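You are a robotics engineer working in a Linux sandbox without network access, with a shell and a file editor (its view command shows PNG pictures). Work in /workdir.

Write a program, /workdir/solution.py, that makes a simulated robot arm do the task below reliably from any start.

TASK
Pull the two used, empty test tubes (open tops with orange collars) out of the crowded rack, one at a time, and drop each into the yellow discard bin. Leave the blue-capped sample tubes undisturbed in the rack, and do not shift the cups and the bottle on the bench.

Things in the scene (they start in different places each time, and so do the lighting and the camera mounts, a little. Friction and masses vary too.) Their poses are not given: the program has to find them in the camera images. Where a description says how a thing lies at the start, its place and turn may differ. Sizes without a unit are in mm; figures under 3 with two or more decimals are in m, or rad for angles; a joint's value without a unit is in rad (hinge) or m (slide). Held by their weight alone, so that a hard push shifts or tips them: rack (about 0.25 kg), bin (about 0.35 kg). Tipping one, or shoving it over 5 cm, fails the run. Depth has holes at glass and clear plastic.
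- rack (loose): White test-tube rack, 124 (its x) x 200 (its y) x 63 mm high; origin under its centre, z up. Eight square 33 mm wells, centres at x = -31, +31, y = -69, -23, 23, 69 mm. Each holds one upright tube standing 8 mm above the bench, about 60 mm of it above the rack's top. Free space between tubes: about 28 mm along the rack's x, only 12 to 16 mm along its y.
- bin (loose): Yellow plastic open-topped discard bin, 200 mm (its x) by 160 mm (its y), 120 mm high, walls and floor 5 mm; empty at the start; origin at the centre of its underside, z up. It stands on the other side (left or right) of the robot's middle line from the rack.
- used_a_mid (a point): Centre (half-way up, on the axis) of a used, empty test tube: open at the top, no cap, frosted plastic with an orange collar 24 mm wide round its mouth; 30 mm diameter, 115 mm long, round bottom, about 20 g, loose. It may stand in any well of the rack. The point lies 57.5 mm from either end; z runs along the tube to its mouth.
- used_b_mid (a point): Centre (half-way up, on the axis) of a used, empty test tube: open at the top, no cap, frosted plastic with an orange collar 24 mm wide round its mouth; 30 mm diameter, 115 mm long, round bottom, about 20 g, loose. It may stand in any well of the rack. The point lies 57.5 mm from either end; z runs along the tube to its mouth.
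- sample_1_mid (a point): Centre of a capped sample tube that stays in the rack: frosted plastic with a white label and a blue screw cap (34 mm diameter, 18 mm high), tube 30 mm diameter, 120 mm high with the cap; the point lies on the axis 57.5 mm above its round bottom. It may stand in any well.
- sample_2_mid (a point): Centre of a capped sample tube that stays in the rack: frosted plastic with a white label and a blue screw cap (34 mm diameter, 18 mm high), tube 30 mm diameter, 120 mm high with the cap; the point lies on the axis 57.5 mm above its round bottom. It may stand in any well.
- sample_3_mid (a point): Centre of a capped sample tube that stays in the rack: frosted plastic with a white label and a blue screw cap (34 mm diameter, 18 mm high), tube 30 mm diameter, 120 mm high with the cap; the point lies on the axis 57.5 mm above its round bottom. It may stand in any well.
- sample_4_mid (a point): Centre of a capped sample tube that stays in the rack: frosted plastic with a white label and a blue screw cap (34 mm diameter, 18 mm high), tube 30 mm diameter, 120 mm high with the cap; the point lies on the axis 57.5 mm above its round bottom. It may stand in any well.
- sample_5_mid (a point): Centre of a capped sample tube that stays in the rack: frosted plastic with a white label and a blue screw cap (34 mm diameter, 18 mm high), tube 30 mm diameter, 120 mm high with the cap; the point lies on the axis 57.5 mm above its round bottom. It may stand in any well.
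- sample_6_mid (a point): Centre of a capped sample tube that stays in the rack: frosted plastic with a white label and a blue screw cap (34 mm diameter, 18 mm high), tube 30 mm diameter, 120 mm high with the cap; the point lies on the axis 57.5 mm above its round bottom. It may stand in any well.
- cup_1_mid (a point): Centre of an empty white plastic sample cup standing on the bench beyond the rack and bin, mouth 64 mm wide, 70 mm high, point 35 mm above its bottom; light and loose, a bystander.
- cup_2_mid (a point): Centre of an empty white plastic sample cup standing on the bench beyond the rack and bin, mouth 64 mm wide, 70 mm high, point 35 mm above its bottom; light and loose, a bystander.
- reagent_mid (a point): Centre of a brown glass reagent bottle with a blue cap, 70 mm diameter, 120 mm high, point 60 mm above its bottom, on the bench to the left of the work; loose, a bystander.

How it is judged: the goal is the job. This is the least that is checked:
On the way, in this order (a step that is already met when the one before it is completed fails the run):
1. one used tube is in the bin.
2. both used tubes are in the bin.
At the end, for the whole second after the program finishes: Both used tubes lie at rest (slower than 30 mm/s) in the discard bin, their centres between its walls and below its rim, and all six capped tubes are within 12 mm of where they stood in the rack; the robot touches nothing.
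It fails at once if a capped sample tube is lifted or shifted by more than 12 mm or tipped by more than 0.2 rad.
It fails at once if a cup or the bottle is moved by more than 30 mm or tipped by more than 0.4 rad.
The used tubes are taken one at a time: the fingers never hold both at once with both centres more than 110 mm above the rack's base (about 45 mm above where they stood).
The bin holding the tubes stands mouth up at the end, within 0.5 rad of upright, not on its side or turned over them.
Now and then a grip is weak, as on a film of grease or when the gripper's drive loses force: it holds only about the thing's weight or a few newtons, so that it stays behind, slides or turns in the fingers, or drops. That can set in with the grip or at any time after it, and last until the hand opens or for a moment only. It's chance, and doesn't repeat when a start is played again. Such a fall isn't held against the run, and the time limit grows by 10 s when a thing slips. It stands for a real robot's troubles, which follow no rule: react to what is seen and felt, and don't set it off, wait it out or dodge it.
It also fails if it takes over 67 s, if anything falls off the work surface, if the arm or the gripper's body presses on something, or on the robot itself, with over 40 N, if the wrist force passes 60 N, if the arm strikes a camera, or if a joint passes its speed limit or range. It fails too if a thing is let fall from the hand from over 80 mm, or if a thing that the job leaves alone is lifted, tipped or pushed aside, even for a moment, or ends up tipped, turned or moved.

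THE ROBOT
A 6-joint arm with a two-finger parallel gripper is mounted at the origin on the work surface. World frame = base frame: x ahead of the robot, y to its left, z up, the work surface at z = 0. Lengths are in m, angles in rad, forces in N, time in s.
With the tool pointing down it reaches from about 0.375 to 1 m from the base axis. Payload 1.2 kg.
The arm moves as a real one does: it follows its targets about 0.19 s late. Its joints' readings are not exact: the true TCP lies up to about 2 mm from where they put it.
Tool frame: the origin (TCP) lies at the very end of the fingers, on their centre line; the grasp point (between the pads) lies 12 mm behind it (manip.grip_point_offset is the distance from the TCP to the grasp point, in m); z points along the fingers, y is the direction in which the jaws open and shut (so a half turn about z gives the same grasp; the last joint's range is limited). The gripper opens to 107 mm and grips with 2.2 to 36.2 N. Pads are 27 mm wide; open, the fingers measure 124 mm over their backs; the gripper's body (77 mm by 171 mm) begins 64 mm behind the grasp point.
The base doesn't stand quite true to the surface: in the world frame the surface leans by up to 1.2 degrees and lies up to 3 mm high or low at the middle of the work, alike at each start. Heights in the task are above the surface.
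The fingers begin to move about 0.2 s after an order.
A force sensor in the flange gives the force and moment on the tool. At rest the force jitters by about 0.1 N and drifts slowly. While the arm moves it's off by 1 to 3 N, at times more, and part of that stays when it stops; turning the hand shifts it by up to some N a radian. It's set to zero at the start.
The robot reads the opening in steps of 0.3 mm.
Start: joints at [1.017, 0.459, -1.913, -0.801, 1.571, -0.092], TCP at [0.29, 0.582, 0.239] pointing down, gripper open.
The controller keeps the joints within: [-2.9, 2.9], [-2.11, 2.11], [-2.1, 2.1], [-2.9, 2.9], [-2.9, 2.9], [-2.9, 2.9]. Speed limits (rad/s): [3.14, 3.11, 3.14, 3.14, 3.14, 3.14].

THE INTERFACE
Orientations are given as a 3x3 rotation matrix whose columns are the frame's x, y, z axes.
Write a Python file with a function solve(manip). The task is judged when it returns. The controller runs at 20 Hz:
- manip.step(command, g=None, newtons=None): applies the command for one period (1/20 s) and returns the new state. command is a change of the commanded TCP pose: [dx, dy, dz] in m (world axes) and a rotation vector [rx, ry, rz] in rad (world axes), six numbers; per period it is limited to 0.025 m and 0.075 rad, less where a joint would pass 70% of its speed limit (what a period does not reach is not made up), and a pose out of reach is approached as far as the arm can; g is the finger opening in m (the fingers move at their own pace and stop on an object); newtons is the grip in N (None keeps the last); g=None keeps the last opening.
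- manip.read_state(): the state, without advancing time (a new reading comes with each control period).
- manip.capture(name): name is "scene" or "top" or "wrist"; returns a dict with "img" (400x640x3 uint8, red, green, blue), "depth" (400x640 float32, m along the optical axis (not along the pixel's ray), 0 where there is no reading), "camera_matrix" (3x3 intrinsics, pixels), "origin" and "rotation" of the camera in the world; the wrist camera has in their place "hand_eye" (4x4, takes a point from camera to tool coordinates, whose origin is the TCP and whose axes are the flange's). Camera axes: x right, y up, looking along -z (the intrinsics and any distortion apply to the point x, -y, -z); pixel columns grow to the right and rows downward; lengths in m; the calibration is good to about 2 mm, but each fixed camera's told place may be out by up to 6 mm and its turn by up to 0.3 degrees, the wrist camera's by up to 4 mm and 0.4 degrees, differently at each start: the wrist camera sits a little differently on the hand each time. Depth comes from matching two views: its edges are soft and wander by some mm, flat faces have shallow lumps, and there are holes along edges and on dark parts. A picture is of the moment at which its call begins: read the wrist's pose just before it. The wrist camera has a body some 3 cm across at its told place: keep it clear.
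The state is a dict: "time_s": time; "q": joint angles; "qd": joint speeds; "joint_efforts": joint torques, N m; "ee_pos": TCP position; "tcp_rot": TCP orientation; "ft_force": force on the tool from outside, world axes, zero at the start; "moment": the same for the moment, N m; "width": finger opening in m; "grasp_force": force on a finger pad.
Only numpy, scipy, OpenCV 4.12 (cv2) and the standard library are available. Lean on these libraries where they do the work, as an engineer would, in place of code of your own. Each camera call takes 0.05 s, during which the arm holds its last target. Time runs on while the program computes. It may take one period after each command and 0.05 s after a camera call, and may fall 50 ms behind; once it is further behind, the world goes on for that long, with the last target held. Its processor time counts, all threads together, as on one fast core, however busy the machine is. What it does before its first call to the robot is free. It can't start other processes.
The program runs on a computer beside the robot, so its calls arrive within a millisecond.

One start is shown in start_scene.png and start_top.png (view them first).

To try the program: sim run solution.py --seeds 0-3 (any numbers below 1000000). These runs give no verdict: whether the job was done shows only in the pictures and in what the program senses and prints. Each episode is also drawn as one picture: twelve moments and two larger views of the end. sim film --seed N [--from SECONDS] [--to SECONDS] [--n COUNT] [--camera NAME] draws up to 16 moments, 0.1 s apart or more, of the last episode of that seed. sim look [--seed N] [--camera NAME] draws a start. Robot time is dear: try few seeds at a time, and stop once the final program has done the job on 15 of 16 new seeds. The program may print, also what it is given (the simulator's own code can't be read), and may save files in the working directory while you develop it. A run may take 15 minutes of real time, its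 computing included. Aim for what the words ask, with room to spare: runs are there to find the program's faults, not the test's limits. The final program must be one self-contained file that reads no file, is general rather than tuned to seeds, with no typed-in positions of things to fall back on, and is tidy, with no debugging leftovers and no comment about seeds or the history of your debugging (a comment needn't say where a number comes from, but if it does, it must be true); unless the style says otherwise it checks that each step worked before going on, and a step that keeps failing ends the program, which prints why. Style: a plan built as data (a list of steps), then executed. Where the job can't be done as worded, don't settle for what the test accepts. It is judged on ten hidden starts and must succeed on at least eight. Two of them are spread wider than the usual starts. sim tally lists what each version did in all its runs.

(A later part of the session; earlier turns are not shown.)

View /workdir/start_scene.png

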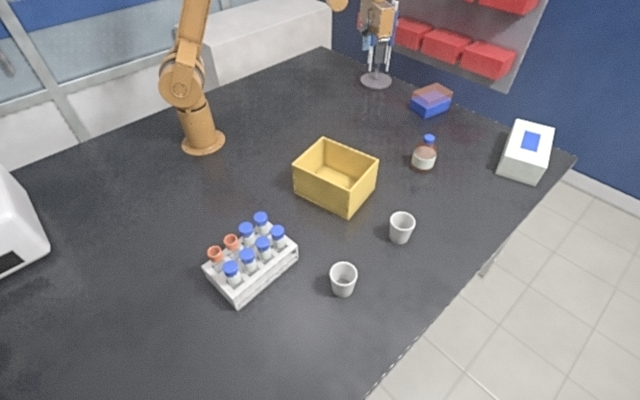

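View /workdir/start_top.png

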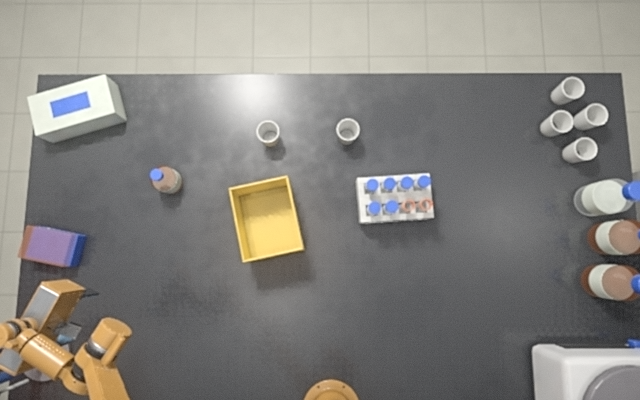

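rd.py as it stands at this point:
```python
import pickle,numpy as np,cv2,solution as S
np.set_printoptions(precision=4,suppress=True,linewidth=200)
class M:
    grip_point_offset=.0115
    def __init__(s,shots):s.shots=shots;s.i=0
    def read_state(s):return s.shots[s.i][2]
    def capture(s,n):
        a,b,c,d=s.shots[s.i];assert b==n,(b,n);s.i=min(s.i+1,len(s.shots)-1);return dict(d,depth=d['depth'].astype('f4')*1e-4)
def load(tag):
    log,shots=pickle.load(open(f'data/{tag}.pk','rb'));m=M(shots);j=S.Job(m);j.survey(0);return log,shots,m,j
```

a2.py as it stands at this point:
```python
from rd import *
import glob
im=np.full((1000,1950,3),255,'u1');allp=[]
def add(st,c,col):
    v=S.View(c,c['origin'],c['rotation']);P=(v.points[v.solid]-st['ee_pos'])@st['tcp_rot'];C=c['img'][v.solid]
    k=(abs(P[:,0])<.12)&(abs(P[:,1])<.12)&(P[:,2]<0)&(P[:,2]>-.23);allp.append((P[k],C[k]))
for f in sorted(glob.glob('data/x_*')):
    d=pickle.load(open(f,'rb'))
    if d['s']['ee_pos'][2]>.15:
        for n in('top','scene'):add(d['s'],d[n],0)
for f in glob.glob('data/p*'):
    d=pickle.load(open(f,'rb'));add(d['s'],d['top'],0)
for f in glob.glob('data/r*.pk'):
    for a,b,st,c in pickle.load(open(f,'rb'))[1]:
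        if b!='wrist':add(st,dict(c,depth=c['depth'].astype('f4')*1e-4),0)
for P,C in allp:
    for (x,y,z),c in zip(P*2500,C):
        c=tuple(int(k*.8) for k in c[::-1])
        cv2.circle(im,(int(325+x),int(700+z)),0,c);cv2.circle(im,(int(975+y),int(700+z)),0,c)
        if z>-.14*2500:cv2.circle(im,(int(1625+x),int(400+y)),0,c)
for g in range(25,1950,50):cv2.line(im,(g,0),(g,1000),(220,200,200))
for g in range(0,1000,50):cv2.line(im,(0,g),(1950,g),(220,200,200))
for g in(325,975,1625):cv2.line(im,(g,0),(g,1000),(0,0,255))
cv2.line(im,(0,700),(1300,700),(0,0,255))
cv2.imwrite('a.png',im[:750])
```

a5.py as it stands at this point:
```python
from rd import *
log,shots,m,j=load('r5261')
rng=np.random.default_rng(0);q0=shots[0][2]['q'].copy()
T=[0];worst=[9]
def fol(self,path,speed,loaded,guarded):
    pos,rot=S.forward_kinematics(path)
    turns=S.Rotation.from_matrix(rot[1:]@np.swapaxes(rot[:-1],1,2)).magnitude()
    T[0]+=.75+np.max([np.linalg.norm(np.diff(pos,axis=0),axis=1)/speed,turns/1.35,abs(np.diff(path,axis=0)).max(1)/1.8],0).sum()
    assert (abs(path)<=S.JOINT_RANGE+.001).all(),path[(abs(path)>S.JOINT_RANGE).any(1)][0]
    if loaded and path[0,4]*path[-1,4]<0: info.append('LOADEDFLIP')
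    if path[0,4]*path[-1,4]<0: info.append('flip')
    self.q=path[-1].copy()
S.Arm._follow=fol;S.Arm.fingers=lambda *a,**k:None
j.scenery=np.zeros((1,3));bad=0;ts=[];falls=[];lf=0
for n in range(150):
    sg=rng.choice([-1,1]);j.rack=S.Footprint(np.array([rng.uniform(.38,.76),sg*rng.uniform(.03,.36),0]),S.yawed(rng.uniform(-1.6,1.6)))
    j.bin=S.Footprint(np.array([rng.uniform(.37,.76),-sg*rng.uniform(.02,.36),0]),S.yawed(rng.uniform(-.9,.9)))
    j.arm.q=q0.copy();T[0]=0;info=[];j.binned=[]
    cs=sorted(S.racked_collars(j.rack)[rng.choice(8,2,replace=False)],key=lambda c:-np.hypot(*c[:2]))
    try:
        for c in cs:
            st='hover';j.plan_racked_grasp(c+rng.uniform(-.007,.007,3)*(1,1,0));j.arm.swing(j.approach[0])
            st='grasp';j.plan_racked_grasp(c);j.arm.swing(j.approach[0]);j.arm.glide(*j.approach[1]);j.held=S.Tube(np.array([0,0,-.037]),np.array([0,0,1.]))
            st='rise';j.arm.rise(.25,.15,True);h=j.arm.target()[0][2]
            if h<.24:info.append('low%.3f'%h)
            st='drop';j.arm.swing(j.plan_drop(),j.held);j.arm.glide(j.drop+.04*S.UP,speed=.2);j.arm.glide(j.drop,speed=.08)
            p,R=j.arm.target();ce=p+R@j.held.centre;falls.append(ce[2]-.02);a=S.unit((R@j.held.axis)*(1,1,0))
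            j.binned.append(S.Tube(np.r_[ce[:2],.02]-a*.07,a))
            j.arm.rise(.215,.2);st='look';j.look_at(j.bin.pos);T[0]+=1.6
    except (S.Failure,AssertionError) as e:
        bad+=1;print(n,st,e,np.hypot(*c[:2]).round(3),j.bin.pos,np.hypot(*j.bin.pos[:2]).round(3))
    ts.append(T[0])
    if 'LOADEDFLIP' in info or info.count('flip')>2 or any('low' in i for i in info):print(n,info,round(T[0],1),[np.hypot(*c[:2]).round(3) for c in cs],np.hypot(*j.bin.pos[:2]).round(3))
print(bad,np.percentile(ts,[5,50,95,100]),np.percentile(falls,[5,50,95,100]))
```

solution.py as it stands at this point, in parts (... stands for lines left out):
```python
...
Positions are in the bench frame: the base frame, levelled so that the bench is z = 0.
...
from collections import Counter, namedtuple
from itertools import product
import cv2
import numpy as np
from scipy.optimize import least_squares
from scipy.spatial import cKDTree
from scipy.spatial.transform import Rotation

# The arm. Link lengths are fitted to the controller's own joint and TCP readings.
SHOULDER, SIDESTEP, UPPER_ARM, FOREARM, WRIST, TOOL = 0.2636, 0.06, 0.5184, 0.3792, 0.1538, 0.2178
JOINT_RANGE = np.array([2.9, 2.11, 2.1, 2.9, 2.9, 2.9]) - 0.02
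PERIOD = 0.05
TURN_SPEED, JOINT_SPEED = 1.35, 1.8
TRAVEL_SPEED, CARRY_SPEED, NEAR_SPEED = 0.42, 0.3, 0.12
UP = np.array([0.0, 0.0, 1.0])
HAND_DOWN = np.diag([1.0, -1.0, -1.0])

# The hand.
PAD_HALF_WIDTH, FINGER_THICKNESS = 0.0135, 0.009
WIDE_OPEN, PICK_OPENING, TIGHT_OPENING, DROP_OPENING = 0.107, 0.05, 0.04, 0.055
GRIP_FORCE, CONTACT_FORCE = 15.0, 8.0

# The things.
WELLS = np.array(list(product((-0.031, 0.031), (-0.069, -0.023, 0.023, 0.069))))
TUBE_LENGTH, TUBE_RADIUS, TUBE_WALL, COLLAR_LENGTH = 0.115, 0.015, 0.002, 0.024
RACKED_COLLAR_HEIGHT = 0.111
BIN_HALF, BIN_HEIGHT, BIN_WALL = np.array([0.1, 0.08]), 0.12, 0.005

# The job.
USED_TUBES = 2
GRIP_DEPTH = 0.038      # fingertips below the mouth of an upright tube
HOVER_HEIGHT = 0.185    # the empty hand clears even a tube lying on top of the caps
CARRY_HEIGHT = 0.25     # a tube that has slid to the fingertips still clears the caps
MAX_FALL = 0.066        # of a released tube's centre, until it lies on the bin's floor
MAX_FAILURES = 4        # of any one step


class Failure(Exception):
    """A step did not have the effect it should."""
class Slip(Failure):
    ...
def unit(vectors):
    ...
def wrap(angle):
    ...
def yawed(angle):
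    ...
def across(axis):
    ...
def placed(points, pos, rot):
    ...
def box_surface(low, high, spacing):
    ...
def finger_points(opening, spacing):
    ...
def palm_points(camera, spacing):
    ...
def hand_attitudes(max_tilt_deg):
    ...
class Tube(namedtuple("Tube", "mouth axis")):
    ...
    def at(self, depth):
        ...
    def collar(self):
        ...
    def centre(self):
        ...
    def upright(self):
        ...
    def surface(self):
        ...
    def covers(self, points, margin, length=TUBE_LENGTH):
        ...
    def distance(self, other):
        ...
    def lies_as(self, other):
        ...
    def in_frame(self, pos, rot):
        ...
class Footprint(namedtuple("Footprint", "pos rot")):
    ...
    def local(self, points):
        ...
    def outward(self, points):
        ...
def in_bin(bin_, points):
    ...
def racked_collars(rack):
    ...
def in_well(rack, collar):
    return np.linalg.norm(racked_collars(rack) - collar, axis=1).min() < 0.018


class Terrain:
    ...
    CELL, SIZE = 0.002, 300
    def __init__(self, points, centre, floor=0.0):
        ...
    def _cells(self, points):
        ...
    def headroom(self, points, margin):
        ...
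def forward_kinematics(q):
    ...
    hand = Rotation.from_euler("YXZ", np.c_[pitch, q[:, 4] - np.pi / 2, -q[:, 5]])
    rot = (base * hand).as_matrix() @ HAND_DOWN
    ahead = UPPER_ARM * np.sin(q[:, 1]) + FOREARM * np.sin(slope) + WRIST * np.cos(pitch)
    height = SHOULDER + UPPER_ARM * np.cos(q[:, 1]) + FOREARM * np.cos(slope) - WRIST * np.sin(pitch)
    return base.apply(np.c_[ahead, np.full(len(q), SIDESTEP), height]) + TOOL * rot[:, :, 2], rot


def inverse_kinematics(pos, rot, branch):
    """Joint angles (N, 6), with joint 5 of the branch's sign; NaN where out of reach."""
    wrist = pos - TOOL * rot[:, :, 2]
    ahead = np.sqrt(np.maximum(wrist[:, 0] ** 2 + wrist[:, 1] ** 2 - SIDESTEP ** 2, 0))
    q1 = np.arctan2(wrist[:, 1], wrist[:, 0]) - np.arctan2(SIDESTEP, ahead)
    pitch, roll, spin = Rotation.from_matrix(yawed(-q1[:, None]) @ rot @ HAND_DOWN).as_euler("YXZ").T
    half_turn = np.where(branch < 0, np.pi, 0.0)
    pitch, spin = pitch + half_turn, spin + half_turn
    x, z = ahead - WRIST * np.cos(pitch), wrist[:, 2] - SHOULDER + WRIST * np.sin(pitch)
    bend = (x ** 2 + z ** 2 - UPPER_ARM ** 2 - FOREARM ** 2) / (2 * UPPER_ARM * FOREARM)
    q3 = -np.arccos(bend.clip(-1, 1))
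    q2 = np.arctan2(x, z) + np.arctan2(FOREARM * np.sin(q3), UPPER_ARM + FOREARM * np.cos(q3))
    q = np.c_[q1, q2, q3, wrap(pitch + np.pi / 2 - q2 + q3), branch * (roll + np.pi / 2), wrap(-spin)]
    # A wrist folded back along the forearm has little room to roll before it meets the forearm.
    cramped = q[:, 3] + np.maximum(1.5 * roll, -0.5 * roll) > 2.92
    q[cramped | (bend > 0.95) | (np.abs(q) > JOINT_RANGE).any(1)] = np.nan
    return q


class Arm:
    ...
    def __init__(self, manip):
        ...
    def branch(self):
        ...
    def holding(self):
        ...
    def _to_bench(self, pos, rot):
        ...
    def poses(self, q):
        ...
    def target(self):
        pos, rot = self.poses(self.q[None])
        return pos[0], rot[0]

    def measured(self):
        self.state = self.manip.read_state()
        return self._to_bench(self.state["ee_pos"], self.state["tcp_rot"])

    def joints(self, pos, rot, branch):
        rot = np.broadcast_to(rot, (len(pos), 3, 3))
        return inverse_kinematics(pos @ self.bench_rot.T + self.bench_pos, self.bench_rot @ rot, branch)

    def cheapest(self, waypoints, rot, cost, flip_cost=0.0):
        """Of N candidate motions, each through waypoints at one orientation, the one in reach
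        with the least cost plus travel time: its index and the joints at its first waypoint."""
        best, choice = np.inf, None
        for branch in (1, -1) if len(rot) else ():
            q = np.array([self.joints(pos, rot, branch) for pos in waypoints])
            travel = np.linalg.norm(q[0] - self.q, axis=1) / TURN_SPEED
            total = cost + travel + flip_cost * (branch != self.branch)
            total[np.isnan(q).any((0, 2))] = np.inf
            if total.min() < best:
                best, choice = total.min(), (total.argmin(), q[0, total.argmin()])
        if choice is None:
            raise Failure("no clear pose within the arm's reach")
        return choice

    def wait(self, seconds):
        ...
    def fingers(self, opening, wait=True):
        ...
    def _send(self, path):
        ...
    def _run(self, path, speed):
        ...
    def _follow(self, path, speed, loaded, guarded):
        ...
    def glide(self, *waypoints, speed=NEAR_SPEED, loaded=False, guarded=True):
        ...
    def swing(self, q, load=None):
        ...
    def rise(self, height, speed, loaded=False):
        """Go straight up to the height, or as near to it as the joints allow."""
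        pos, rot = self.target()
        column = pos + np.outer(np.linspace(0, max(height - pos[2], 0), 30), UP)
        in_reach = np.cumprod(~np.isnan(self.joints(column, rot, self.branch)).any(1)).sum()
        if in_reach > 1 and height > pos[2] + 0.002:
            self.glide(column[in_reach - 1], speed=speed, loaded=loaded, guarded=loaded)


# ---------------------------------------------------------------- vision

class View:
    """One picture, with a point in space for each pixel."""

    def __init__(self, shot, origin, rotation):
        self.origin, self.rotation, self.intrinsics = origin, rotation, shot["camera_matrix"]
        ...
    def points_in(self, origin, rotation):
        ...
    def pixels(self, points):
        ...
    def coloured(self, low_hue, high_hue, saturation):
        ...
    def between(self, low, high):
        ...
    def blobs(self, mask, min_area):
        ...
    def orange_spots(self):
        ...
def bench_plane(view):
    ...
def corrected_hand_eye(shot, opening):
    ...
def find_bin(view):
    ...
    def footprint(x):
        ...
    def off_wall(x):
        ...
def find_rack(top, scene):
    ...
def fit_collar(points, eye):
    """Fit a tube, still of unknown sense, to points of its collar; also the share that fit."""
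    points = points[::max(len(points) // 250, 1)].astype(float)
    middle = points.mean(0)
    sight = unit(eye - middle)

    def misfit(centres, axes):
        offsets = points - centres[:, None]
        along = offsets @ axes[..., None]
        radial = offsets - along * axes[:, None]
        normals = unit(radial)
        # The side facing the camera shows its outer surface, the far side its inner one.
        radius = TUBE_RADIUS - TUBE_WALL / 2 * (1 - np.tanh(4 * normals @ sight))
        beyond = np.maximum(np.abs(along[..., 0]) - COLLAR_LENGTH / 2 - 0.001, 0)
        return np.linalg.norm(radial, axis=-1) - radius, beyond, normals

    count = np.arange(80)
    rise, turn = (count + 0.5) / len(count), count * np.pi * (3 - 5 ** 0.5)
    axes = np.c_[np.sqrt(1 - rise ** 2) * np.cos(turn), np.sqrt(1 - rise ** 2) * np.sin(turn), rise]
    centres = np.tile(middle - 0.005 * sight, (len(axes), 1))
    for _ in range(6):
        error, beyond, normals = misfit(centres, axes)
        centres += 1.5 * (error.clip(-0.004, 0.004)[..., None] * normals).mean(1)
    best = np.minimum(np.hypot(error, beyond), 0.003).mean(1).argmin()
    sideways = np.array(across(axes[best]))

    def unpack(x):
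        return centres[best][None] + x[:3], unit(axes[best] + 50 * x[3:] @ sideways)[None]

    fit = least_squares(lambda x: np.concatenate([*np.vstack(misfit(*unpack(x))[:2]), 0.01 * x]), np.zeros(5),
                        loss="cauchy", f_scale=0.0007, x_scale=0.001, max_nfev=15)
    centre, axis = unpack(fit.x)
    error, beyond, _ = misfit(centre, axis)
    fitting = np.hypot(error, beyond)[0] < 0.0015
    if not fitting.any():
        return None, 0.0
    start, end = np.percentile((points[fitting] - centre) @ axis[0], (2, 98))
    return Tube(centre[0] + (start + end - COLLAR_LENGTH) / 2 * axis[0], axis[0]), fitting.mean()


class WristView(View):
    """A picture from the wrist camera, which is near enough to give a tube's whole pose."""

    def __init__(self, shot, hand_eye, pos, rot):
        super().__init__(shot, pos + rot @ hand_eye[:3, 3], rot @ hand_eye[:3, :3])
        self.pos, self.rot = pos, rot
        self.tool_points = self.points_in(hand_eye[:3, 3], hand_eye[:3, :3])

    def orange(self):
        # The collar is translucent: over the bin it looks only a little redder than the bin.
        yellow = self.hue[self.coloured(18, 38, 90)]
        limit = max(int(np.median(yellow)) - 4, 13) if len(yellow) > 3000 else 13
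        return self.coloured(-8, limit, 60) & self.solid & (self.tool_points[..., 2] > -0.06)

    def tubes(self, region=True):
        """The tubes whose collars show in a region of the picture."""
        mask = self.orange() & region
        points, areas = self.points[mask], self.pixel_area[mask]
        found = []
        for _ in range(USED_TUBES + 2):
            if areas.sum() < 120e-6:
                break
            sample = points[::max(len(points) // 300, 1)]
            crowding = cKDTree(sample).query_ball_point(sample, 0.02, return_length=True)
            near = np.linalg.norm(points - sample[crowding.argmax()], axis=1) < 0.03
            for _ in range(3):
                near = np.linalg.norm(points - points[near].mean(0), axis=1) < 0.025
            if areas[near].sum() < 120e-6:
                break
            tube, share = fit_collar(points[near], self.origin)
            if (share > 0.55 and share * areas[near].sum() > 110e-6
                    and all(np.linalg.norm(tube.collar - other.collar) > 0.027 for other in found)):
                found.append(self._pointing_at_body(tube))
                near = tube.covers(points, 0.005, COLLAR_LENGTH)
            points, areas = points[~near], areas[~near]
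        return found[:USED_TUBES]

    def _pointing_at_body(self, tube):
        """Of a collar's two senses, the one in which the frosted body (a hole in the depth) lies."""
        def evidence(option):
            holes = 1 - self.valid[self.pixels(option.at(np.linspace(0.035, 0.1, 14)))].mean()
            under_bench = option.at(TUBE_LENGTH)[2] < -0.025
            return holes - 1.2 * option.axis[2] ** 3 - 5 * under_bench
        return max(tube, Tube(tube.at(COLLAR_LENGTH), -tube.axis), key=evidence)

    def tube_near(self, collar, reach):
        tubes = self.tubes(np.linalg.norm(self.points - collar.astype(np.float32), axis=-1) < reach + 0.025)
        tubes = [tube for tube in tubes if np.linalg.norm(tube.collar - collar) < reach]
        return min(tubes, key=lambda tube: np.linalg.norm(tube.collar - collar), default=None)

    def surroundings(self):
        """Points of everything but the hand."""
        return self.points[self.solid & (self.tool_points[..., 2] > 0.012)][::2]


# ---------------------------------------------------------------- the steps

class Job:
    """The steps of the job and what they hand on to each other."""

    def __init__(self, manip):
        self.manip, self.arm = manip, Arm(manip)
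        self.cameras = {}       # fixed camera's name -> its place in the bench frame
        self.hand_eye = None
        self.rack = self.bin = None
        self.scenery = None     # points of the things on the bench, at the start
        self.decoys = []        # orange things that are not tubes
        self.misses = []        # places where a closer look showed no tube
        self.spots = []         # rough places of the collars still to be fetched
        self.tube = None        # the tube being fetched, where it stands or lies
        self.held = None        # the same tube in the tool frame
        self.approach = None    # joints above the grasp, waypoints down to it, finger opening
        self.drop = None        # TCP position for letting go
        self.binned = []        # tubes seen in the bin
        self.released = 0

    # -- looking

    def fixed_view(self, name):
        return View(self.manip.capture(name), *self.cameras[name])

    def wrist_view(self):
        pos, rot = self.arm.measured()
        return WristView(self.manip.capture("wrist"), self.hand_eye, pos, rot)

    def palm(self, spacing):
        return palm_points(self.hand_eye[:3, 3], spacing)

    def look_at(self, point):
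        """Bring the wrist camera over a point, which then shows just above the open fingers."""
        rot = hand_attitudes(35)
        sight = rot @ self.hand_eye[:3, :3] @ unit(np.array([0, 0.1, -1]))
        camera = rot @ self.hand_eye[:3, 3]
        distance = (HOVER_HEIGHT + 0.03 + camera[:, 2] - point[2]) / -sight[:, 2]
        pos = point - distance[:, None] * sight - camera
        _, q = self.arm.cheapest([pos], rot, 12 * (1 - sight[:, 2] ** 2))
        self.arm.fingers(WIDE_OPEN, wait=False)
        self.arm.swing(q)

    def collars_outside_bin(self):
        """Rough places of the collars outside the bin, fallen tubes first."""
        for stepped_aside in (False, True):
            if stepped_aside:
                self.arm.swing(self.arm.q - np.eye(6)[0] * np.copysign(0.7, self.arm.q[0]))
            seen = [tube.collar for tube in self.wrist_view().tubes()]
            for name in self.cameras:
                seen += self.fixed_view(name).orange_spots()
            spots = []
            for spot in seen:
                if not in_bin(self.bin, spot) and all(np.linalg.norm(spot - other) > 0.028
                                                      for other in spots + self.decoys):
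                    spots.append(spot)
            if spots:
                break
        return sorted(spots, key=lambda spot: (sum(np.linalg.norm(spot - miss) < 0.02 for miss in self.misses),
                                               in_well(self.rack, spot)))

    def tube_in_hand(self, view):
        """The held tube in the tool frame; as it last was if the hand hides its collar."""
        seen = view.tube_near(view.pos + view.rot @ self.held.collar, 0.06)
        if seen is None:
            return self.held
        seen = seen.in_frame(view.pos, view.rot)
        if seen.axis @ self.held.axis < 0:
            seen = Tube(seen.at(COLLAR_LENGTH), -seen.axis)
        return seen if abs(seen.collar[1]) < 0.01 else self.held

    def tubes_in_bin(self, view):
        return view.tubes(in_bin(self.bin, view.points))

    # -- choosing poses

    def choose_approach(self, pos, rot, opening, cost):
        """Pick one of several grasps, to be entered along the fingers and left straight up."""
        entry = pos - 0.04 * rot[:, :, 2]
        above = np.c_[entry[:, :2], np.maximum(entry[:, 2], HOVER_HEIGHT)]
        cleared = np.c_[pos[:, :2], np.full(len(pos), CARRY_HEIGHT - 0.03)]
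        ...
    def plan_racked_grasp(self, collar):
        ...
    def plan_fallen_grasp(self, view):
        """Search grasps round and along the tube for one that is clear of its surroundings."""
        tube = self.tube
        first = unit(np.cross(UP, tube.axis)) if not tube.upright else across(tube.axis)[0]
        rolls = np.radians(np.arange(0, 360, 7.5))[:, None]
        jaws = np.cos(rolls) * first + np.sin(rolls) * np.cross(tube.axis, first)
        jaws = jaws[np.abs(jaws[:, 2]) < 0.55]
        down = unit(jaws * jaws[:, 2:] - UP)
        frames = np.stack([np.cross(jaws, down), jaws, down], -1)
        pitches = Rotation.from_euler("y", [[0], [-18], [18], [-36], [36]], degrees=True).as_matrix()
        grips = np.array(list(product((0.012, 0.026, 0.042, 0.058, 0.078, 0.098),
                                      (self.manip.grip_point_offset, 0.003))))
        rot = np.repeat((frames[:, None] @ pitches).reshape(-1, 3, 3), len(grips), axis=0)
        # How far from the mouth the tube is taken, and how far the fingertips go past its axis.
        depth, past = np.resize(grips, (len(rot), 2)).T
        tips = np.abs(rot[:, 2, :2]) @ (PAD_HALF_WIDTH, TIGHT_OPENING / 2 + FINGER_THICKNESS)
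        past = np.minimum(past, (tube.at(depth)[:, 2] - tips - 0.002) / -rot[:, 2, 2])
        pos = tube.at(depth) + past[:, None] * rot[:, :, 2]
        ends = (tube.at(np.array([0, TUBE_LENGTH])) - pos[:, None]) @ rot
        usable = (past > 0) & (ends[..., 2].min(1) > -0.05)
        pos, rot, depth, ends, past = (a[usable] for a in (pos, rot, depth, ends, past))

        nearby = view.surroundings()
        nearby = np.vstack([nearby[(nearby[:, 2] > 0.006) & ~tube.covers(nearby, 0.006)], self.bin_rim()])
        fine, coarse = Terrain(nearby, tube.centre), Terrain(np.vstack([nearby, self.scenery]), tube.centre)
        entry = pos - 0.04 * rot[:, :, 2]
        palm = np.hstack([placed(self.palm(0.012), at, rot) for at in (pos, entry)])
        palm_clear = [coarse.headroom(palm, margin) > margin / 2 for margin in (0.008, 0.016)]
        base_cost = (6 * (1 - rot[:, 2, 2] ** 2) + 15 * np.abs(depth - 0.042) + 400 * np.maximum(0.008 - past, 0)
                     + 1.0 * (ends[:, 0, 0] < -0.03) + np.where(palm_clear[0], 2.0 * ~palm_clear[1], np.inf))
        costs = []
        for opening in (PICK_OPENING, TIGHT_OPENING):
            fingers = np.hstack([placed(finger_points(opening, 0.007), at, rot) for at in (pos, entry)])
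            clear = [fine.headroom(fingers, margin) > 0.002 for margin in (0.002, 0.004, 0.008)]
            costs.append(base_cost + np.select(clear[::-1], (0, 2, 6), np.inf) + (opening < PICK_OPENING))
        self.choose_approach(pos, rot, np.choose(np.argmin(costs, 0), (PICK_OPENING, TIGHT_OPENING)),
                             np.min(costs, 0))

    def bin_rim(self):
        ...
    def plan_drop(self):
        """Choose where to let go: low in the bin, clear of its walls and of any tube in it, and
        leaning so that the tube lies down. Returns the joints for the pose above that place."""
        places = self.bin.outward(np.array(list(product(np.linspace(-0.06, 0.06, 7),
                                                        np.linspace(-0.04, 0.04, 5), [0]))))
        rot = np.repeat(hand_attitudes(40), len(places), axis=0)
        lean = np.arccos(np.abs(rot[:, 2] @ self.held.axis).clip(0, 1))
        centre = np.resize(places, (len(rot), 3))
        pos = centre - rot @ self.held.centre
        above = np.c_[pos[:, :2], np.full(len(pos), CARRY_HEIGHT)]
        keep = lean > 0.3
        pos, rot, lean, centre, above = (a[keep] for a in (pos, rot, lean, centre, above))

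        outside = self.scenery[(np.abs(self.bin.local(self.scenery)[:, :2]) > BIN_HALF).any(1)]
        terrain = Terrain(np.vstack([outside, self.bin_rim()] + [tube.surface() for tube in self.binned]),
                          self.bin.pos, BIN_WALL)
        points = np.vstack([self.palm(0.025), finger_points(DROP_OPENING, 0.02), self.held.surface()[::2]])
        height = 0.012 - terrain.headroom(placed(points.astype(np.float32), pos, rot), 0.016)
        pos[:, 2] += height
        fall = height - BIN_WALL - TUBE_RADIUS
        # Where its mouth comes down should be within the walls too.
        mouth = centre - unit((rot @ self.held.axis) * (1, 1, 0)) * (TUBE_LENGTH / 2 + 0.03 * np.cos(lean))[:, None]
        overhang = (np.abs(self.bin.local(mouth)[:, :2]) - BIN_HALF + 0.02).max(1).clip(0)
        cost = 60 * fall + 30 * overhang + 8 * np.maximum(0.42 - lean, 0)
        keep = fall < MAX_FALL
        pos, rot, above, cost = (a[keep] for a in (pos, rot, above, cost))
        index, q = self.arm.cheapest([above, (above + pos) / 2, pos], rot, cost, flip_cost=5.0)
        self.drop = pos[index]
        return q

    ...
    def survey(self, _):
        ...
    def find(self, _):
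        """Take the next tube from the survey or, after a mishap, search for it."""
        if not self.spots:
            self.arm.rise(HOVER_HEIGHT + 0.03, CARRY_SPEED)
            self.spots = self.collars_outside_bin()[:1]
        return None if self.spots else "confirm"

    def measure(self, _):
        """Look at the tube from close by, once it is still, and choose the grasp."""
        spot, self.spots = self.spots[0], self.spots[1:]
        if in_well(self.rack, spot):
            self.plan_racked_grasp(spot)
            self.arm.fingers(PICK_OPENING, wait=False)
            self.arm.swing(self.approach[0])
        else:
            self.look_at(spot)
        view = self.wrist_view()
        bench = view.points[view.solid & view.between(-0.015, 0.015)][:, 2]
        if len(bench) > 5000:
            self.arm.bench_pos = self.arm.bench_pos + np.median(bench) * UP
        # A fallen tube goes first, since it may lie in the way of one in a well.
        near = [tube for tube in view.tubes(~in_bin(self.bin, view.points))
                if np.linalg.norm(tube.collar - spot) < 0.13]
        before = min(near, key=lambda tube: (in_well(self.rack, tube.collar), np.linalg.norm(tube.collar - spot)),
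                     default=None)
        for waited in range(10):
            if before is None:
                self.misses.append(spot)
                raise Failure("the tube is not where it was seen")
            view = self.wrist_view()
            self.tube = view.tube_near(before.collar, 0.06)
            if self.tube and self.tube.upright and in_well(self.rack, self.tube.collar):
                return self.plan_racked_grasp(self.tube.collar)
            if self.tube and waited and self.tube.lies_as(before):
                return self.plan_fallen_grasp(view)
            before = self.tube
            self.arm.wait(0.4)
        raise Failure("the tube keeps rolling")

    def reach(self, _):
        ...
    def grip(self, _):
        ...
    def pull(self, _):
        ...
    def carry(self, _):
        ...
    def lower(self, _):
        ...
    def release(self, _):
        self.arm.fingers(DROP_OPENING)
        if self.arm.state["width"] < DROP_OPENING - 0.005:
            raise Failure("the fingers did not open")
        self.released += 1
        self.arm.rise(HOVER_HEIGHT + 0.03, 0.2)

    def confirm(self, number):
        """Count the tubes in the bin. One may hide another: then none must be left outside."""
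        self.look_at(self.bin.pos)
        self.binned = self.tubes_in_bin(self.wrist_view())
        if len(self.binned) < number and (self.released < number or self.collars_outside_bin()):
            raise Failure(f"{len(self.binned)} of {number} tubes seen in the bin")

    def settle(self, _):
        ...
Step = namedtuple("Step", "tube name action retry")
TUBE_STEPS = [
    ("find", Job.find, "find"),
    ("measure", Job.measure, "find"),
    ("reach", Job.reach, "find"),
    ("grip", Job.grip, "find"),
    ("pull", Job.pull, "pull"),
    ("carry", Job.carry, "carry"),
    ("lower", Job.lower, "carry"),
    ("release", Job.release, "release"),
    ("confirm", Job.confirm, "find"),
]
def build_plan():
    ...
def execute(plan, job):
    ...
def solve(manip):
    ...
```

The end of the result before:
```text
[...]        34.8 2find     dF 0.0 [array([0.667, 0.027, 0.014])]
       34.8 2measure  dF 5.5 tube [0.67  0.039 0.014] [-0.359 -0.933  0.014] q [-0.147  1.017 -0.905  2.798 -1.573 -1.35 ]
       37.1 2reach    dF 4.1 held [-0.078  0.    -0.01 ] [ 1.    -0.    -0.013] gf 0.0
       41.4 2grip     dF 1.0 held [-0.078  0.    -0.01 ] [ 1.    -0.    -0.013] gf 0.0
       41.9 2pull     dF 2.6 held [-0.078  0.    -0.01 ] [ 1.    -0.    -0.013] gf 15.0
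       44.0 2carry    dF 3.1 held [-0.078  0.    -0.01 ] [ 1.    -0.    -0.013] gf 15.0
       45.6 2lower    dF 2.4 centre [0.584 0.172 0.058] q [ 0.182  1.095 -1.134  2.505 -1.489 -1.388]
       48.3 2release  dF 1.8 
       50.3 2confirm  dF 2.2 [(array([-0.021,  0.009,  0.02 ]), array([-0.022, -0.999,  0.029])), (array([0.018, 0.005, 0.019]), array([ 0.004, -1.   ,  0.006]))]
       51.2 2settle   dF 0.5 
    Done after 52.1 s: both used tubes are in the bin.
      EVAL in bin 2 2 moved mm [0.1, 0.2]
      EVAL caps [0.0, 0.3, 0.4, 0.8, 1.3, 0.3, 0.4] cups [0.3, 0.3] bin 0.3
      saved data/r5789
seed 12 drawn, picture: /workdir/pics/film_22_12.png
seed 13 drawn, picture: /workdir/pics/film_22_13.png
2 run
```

```bash
cd /workdir; python3 - <<'E'
s=open('solution.py').read()
def rep(a,b):
    global s
    assert s.count(a)==1,a
    s=s.replace(a,b)
rep("JOINT_RANGE = np.array([2.9, 2.11, 2.1, 2.9, 2.9, 2.9]) - 0.02\n","JOINT_RANGE = np.array([2.9, 2.11, 2.1, 2.9, 2.9, 2.9])\nPLANNING_MARGIN, MOVING_MARGIN = 0.035, 0.012       # kept from the ends of the joints' ranges\n")
rep("def inverse_kinematics(pos, rot, branch):","def inverse_kinematics(pos, rot, branch, margin):")
rep("-0.5 * roll) > 2.92","-0.5 * roll) > 2.95 - margin")
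rep("(np.abs(q) > JOINT_RANGE).any(1)","(np.abs(q) > JOINT_RANGE - margin).any(1)")
rep("def joints(self, pos, rot, branch):","def joints(self, pos, rot, branch, margin=MOVING_MARGIN):")
rep("self.bench_rot @ rot, branch)","self.bench_rot @ rot, branch, margin)")
rep("self.joints(pos, rot, branch) for pos","self.joints(pos, rot, branch, PLANNING_MARGIN) for pos")
rep(s[s.index('        """Go straight up to the height'):s.index("# ---------------------------------------------------------------- vision")],
'''        """Go straight up to the height or, once above the bench's things, as far as the joints allow."""
        pos, rot = self.target()
        if pos[2] > height - 0.005:
            return
        column = np.linspace(pos, np.r_[pos[:2], height], 30)
        in_reach = np.cumprod(~np.isnan(self.joints(column[1:], rot, self.branch)).any(1)).sum()
        if column[in_reach, 2] < HOVER_HEIGHT - 0.005:
            raise Failure("the arm cannot go straight up from here")
        if in_reach:
            self.glide(column[in_reach], speed=speed, loaded=loaded, guarded=loaded)


''')
rep('''        self.released += 1
        self.arm.rise(HOVER_HEIGHT + 0.03, 0.2)
''','''        self.released += 1
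''')
rep('''left outside."""
''','''left outside."""
        self.arm.rise(LOOK_HEIGHT, 0.2)
''')
rep("self.arm.rise(HOVER_HEIGHT + 0.03, CARRY_SPEED)","self.arm.rise(LOOK_HEIGHT, 0.2)")
rep("(HOVER_HEIGHT + 0.03 + camera","(LOOK_HEIGHT + camera")
rep("CARRY_HEIGHT = 0.25 ","LOOK_HEIGHT = 0.215\nCARRY_HEIGHT = 0.25 ")
rep("DROP_OPENING = 0.107, 0.05, 0.04, 0.055","DROP_OPENING = 0.107, 0.05, 0.04, 0.046")
rep("15 * np.abs(depth - 0.042)","20 * np.abs(depth - 0.052)")
rep("+ 1.0 * (ends[:, 0, 0] < -0.03)","+ 2.0 * (ends[:, 0, 0] < -0.03)")
rep(s[s.index("        terrain = Terrain(np.vstack([outside"):s.index("        pos[:, 2] += height")],
'''        walls = Terrain(np.vstack([outside, self.bin_rim()]), self.bin.pos, BIN_WALL)
        points = np.vstack([self.held.surface(), finger_points(DROP_OPENING, 0.015), self.palm(0.024)])
        points = placed(points.astype(np.float32), pos.astype(np.float32), rot.astype(np.float32))
        height = 0.01 - walls.headroom(points, 0.014)
        for tube in self.binned:
            headroom = Terrain(tube.surface(), self.bin.pos).headroom(points[:, :len(tube.surface())], 0.008)
            height = np.maximum(height, 0.004 - headroom)
''')
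rep('''        keep = lean > 0.3
''','''        keep = (lean > 0.3) & np.any([np.isfinite(self.arm.joints(above, rot, side)[:, 0]) for side in (1, -1)], 0)
''')
rep('''    # -- choosing poses
''','''    def align_map(self, collar):
        """Shift what the top camera showed by its error, known from a racked collar seen close by."""
        errors = (collar - racked_collars(self.rack)) * (1, 1, 0)
        shift = min(errors, key=np.linalg.norm)
        self.rack, self.bin = (Footprint(thing.pos + shift, thing.rot) for thing in (self.rack, self.bin))
        self.scenery = self.scenery + shift
        self.aligned = True

    # -- choosing poses
''')
rep('''                return self.plan_racked_grasp(self.tube.collar)''','''                if not self.aligned:
                    self.align_map(self.tube.collar)
                return self.plan_racked_grasp(self.tube.collar)''')
rep("        self.decoys = []        #","        self.aligned = False    # whether these have been matched to the wrist camera\n        self.decoys = []        #")
rep("collars, axis=1).min() < 0.018" if False else "- collar, axis=1).min() < 0.018","- collar, axis=1).min() < 0.02")
open('solution.py','w').write(s)
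E
sed -i 's/S.JOINT_RANGE+.001/S.JOINT_RANGE-.01/' a5.py; time python3 a5.py
cat > a6.py <<'E'
from rd import *
import glob,time
rng=np.random.default_rng(1)
def tint(img,g):return np.clip(img*g,0,255).astype('u1')
for f in sorted(glob.glob('data/r*.pk')):
    log,shots=pickle.load(open(f,'rb'));m=M(shots);j0=S.Job(m);j0.survey(0);res=[]
    ws=[i for i,s in enumerate(shots) if s[1]=='wrist' and i>2 and s[0][1:] in('measure','confirm','pull')]
    ref={}
    for i in ws: m.i=i;ref[i]=j0.wrist_view().tubes()
    for k in range(4):
        g=rng.uniform(.92,1.08,3)*rng.choice([.6,1,1.3])
        sh=[(a,b,c,dict(d,img=tint(d['img'],g))) for a,b,c,d in shots];m2=M(sh);j=S.Job(m2)
        try:
            j.survey(0);e=max(np.linalg.norm(j.bin.pos-j0.bin.pos),np.abs(np.sort(np.array(j.spots),0)-np.sort(np.array(j0.spots),0)).max());miss=0
            for i in ws:
                m2.i=i;T=j.wrist_view().tubes()
                miss+=sum(not any(t.distance(u)<.015 for u in T) for t in ref[i])
            res.append(f'{e*1e3:.1f}/{miss}of{sum(map(len,ref.values()))}'+(str(g.round(2)) if miss>1 or e>.004 else ''))
        except S.Failure as e:res.append(f'FAIL {e} {g}')
    print(f,res)
E
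python3 a6.py
```

```text
67 ['LOADEDFLIP', 'flip', 'flip', 'LOADEDFLIP', 'flip'] 35.9 [np.float64(0.757), np.float64(0.696)] 0.405
74 ['LOADEDFLIP', 'flip'] 33.7 [np.float64(0.712), np.float64(0.625)] 0.395
86 ['LOADEDFLIP', 'flip', 'flip', 'LOADEDFLIP', 'flip'] 35.0 [np.float64(0.74), np.float64(0.647)] 0.405
103 ['LOADEDFLIP', 'flip', 'flip', 'LOADEDFLIP', 'flip'] 38.9 [np.float64(0.856), np.float64(0.745)] 0.404
0 [29.8709 32.7762 35.7778 38.8587] [0.0487 0.0487 0.0535 0.0605]
data/r4514.pk ['0.5/0of13', '1.5/0of13', '0.4/0of13', '1.5/0of13']
data/r4621.pk ['0.2/0of13', '0.5/0of13', '2.4/1of13', '1.7/0of13']
data/r4728.pk ['0.1/0of34', '0.0/0of34', '1.5/24of34[1.39 1.2  1.31]', '0.1/0of34']
data/r5209.pk ['0.1/0of9', '0.2/0of9', '0.6/0of9', '0.2/0of9']
data/r5248.pk ['0.1/0of15', '0.3/0of15', '0.5/0of15', '0.3/0of15']
data/r5261.pk ['1.4/0of13', '0.7/0of13', '0.0/0of13', '0.1/0of13']
data/r5312.pk ['0.3/0of16', '0.2/0of16', '0.2/0of16', '0.1/0of16']
data/r5709.pk ['0.2/0of17', '0.0/0of17', '0.2/0of17', '0.2/0of17']
data/r5789.pk ['1.3/4of26[1.25 1.35 1.34]', '0.1/4of26[0.59 0.59 0.62]', '1.3/4of26[1.29 1.32 1.37]', '1.0/3of26[1.27 1.29 1.27]']
data/r5861.pk ['0.1/0of30', '0.5/0of30', '1.0/5of30[1.36 1.36 1.35]', '0.4/0of30']
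data/r6113.pk ['0.1/0of12', '0.2/0of12', '0.4/0of12', '0.6/0of12']
data/r6189.pk ['0.7/0of12', '0.2/0of12', '0.2/0of12', '0.6/0of12']
data/r6502.pk ['2.1/0of10', '0.4/0of10', '0.2/0of10', '1.7/0of10']
data/r6538.pk ['FAIL no rack with six caps and two orange collars in view [1.2395 1.3842 1.1995]', '0.3/1of11', '0.1/0of11', '0.1/1of11']

real	0m39.589s
user	0m37.478s
sys	0m2.595s
```

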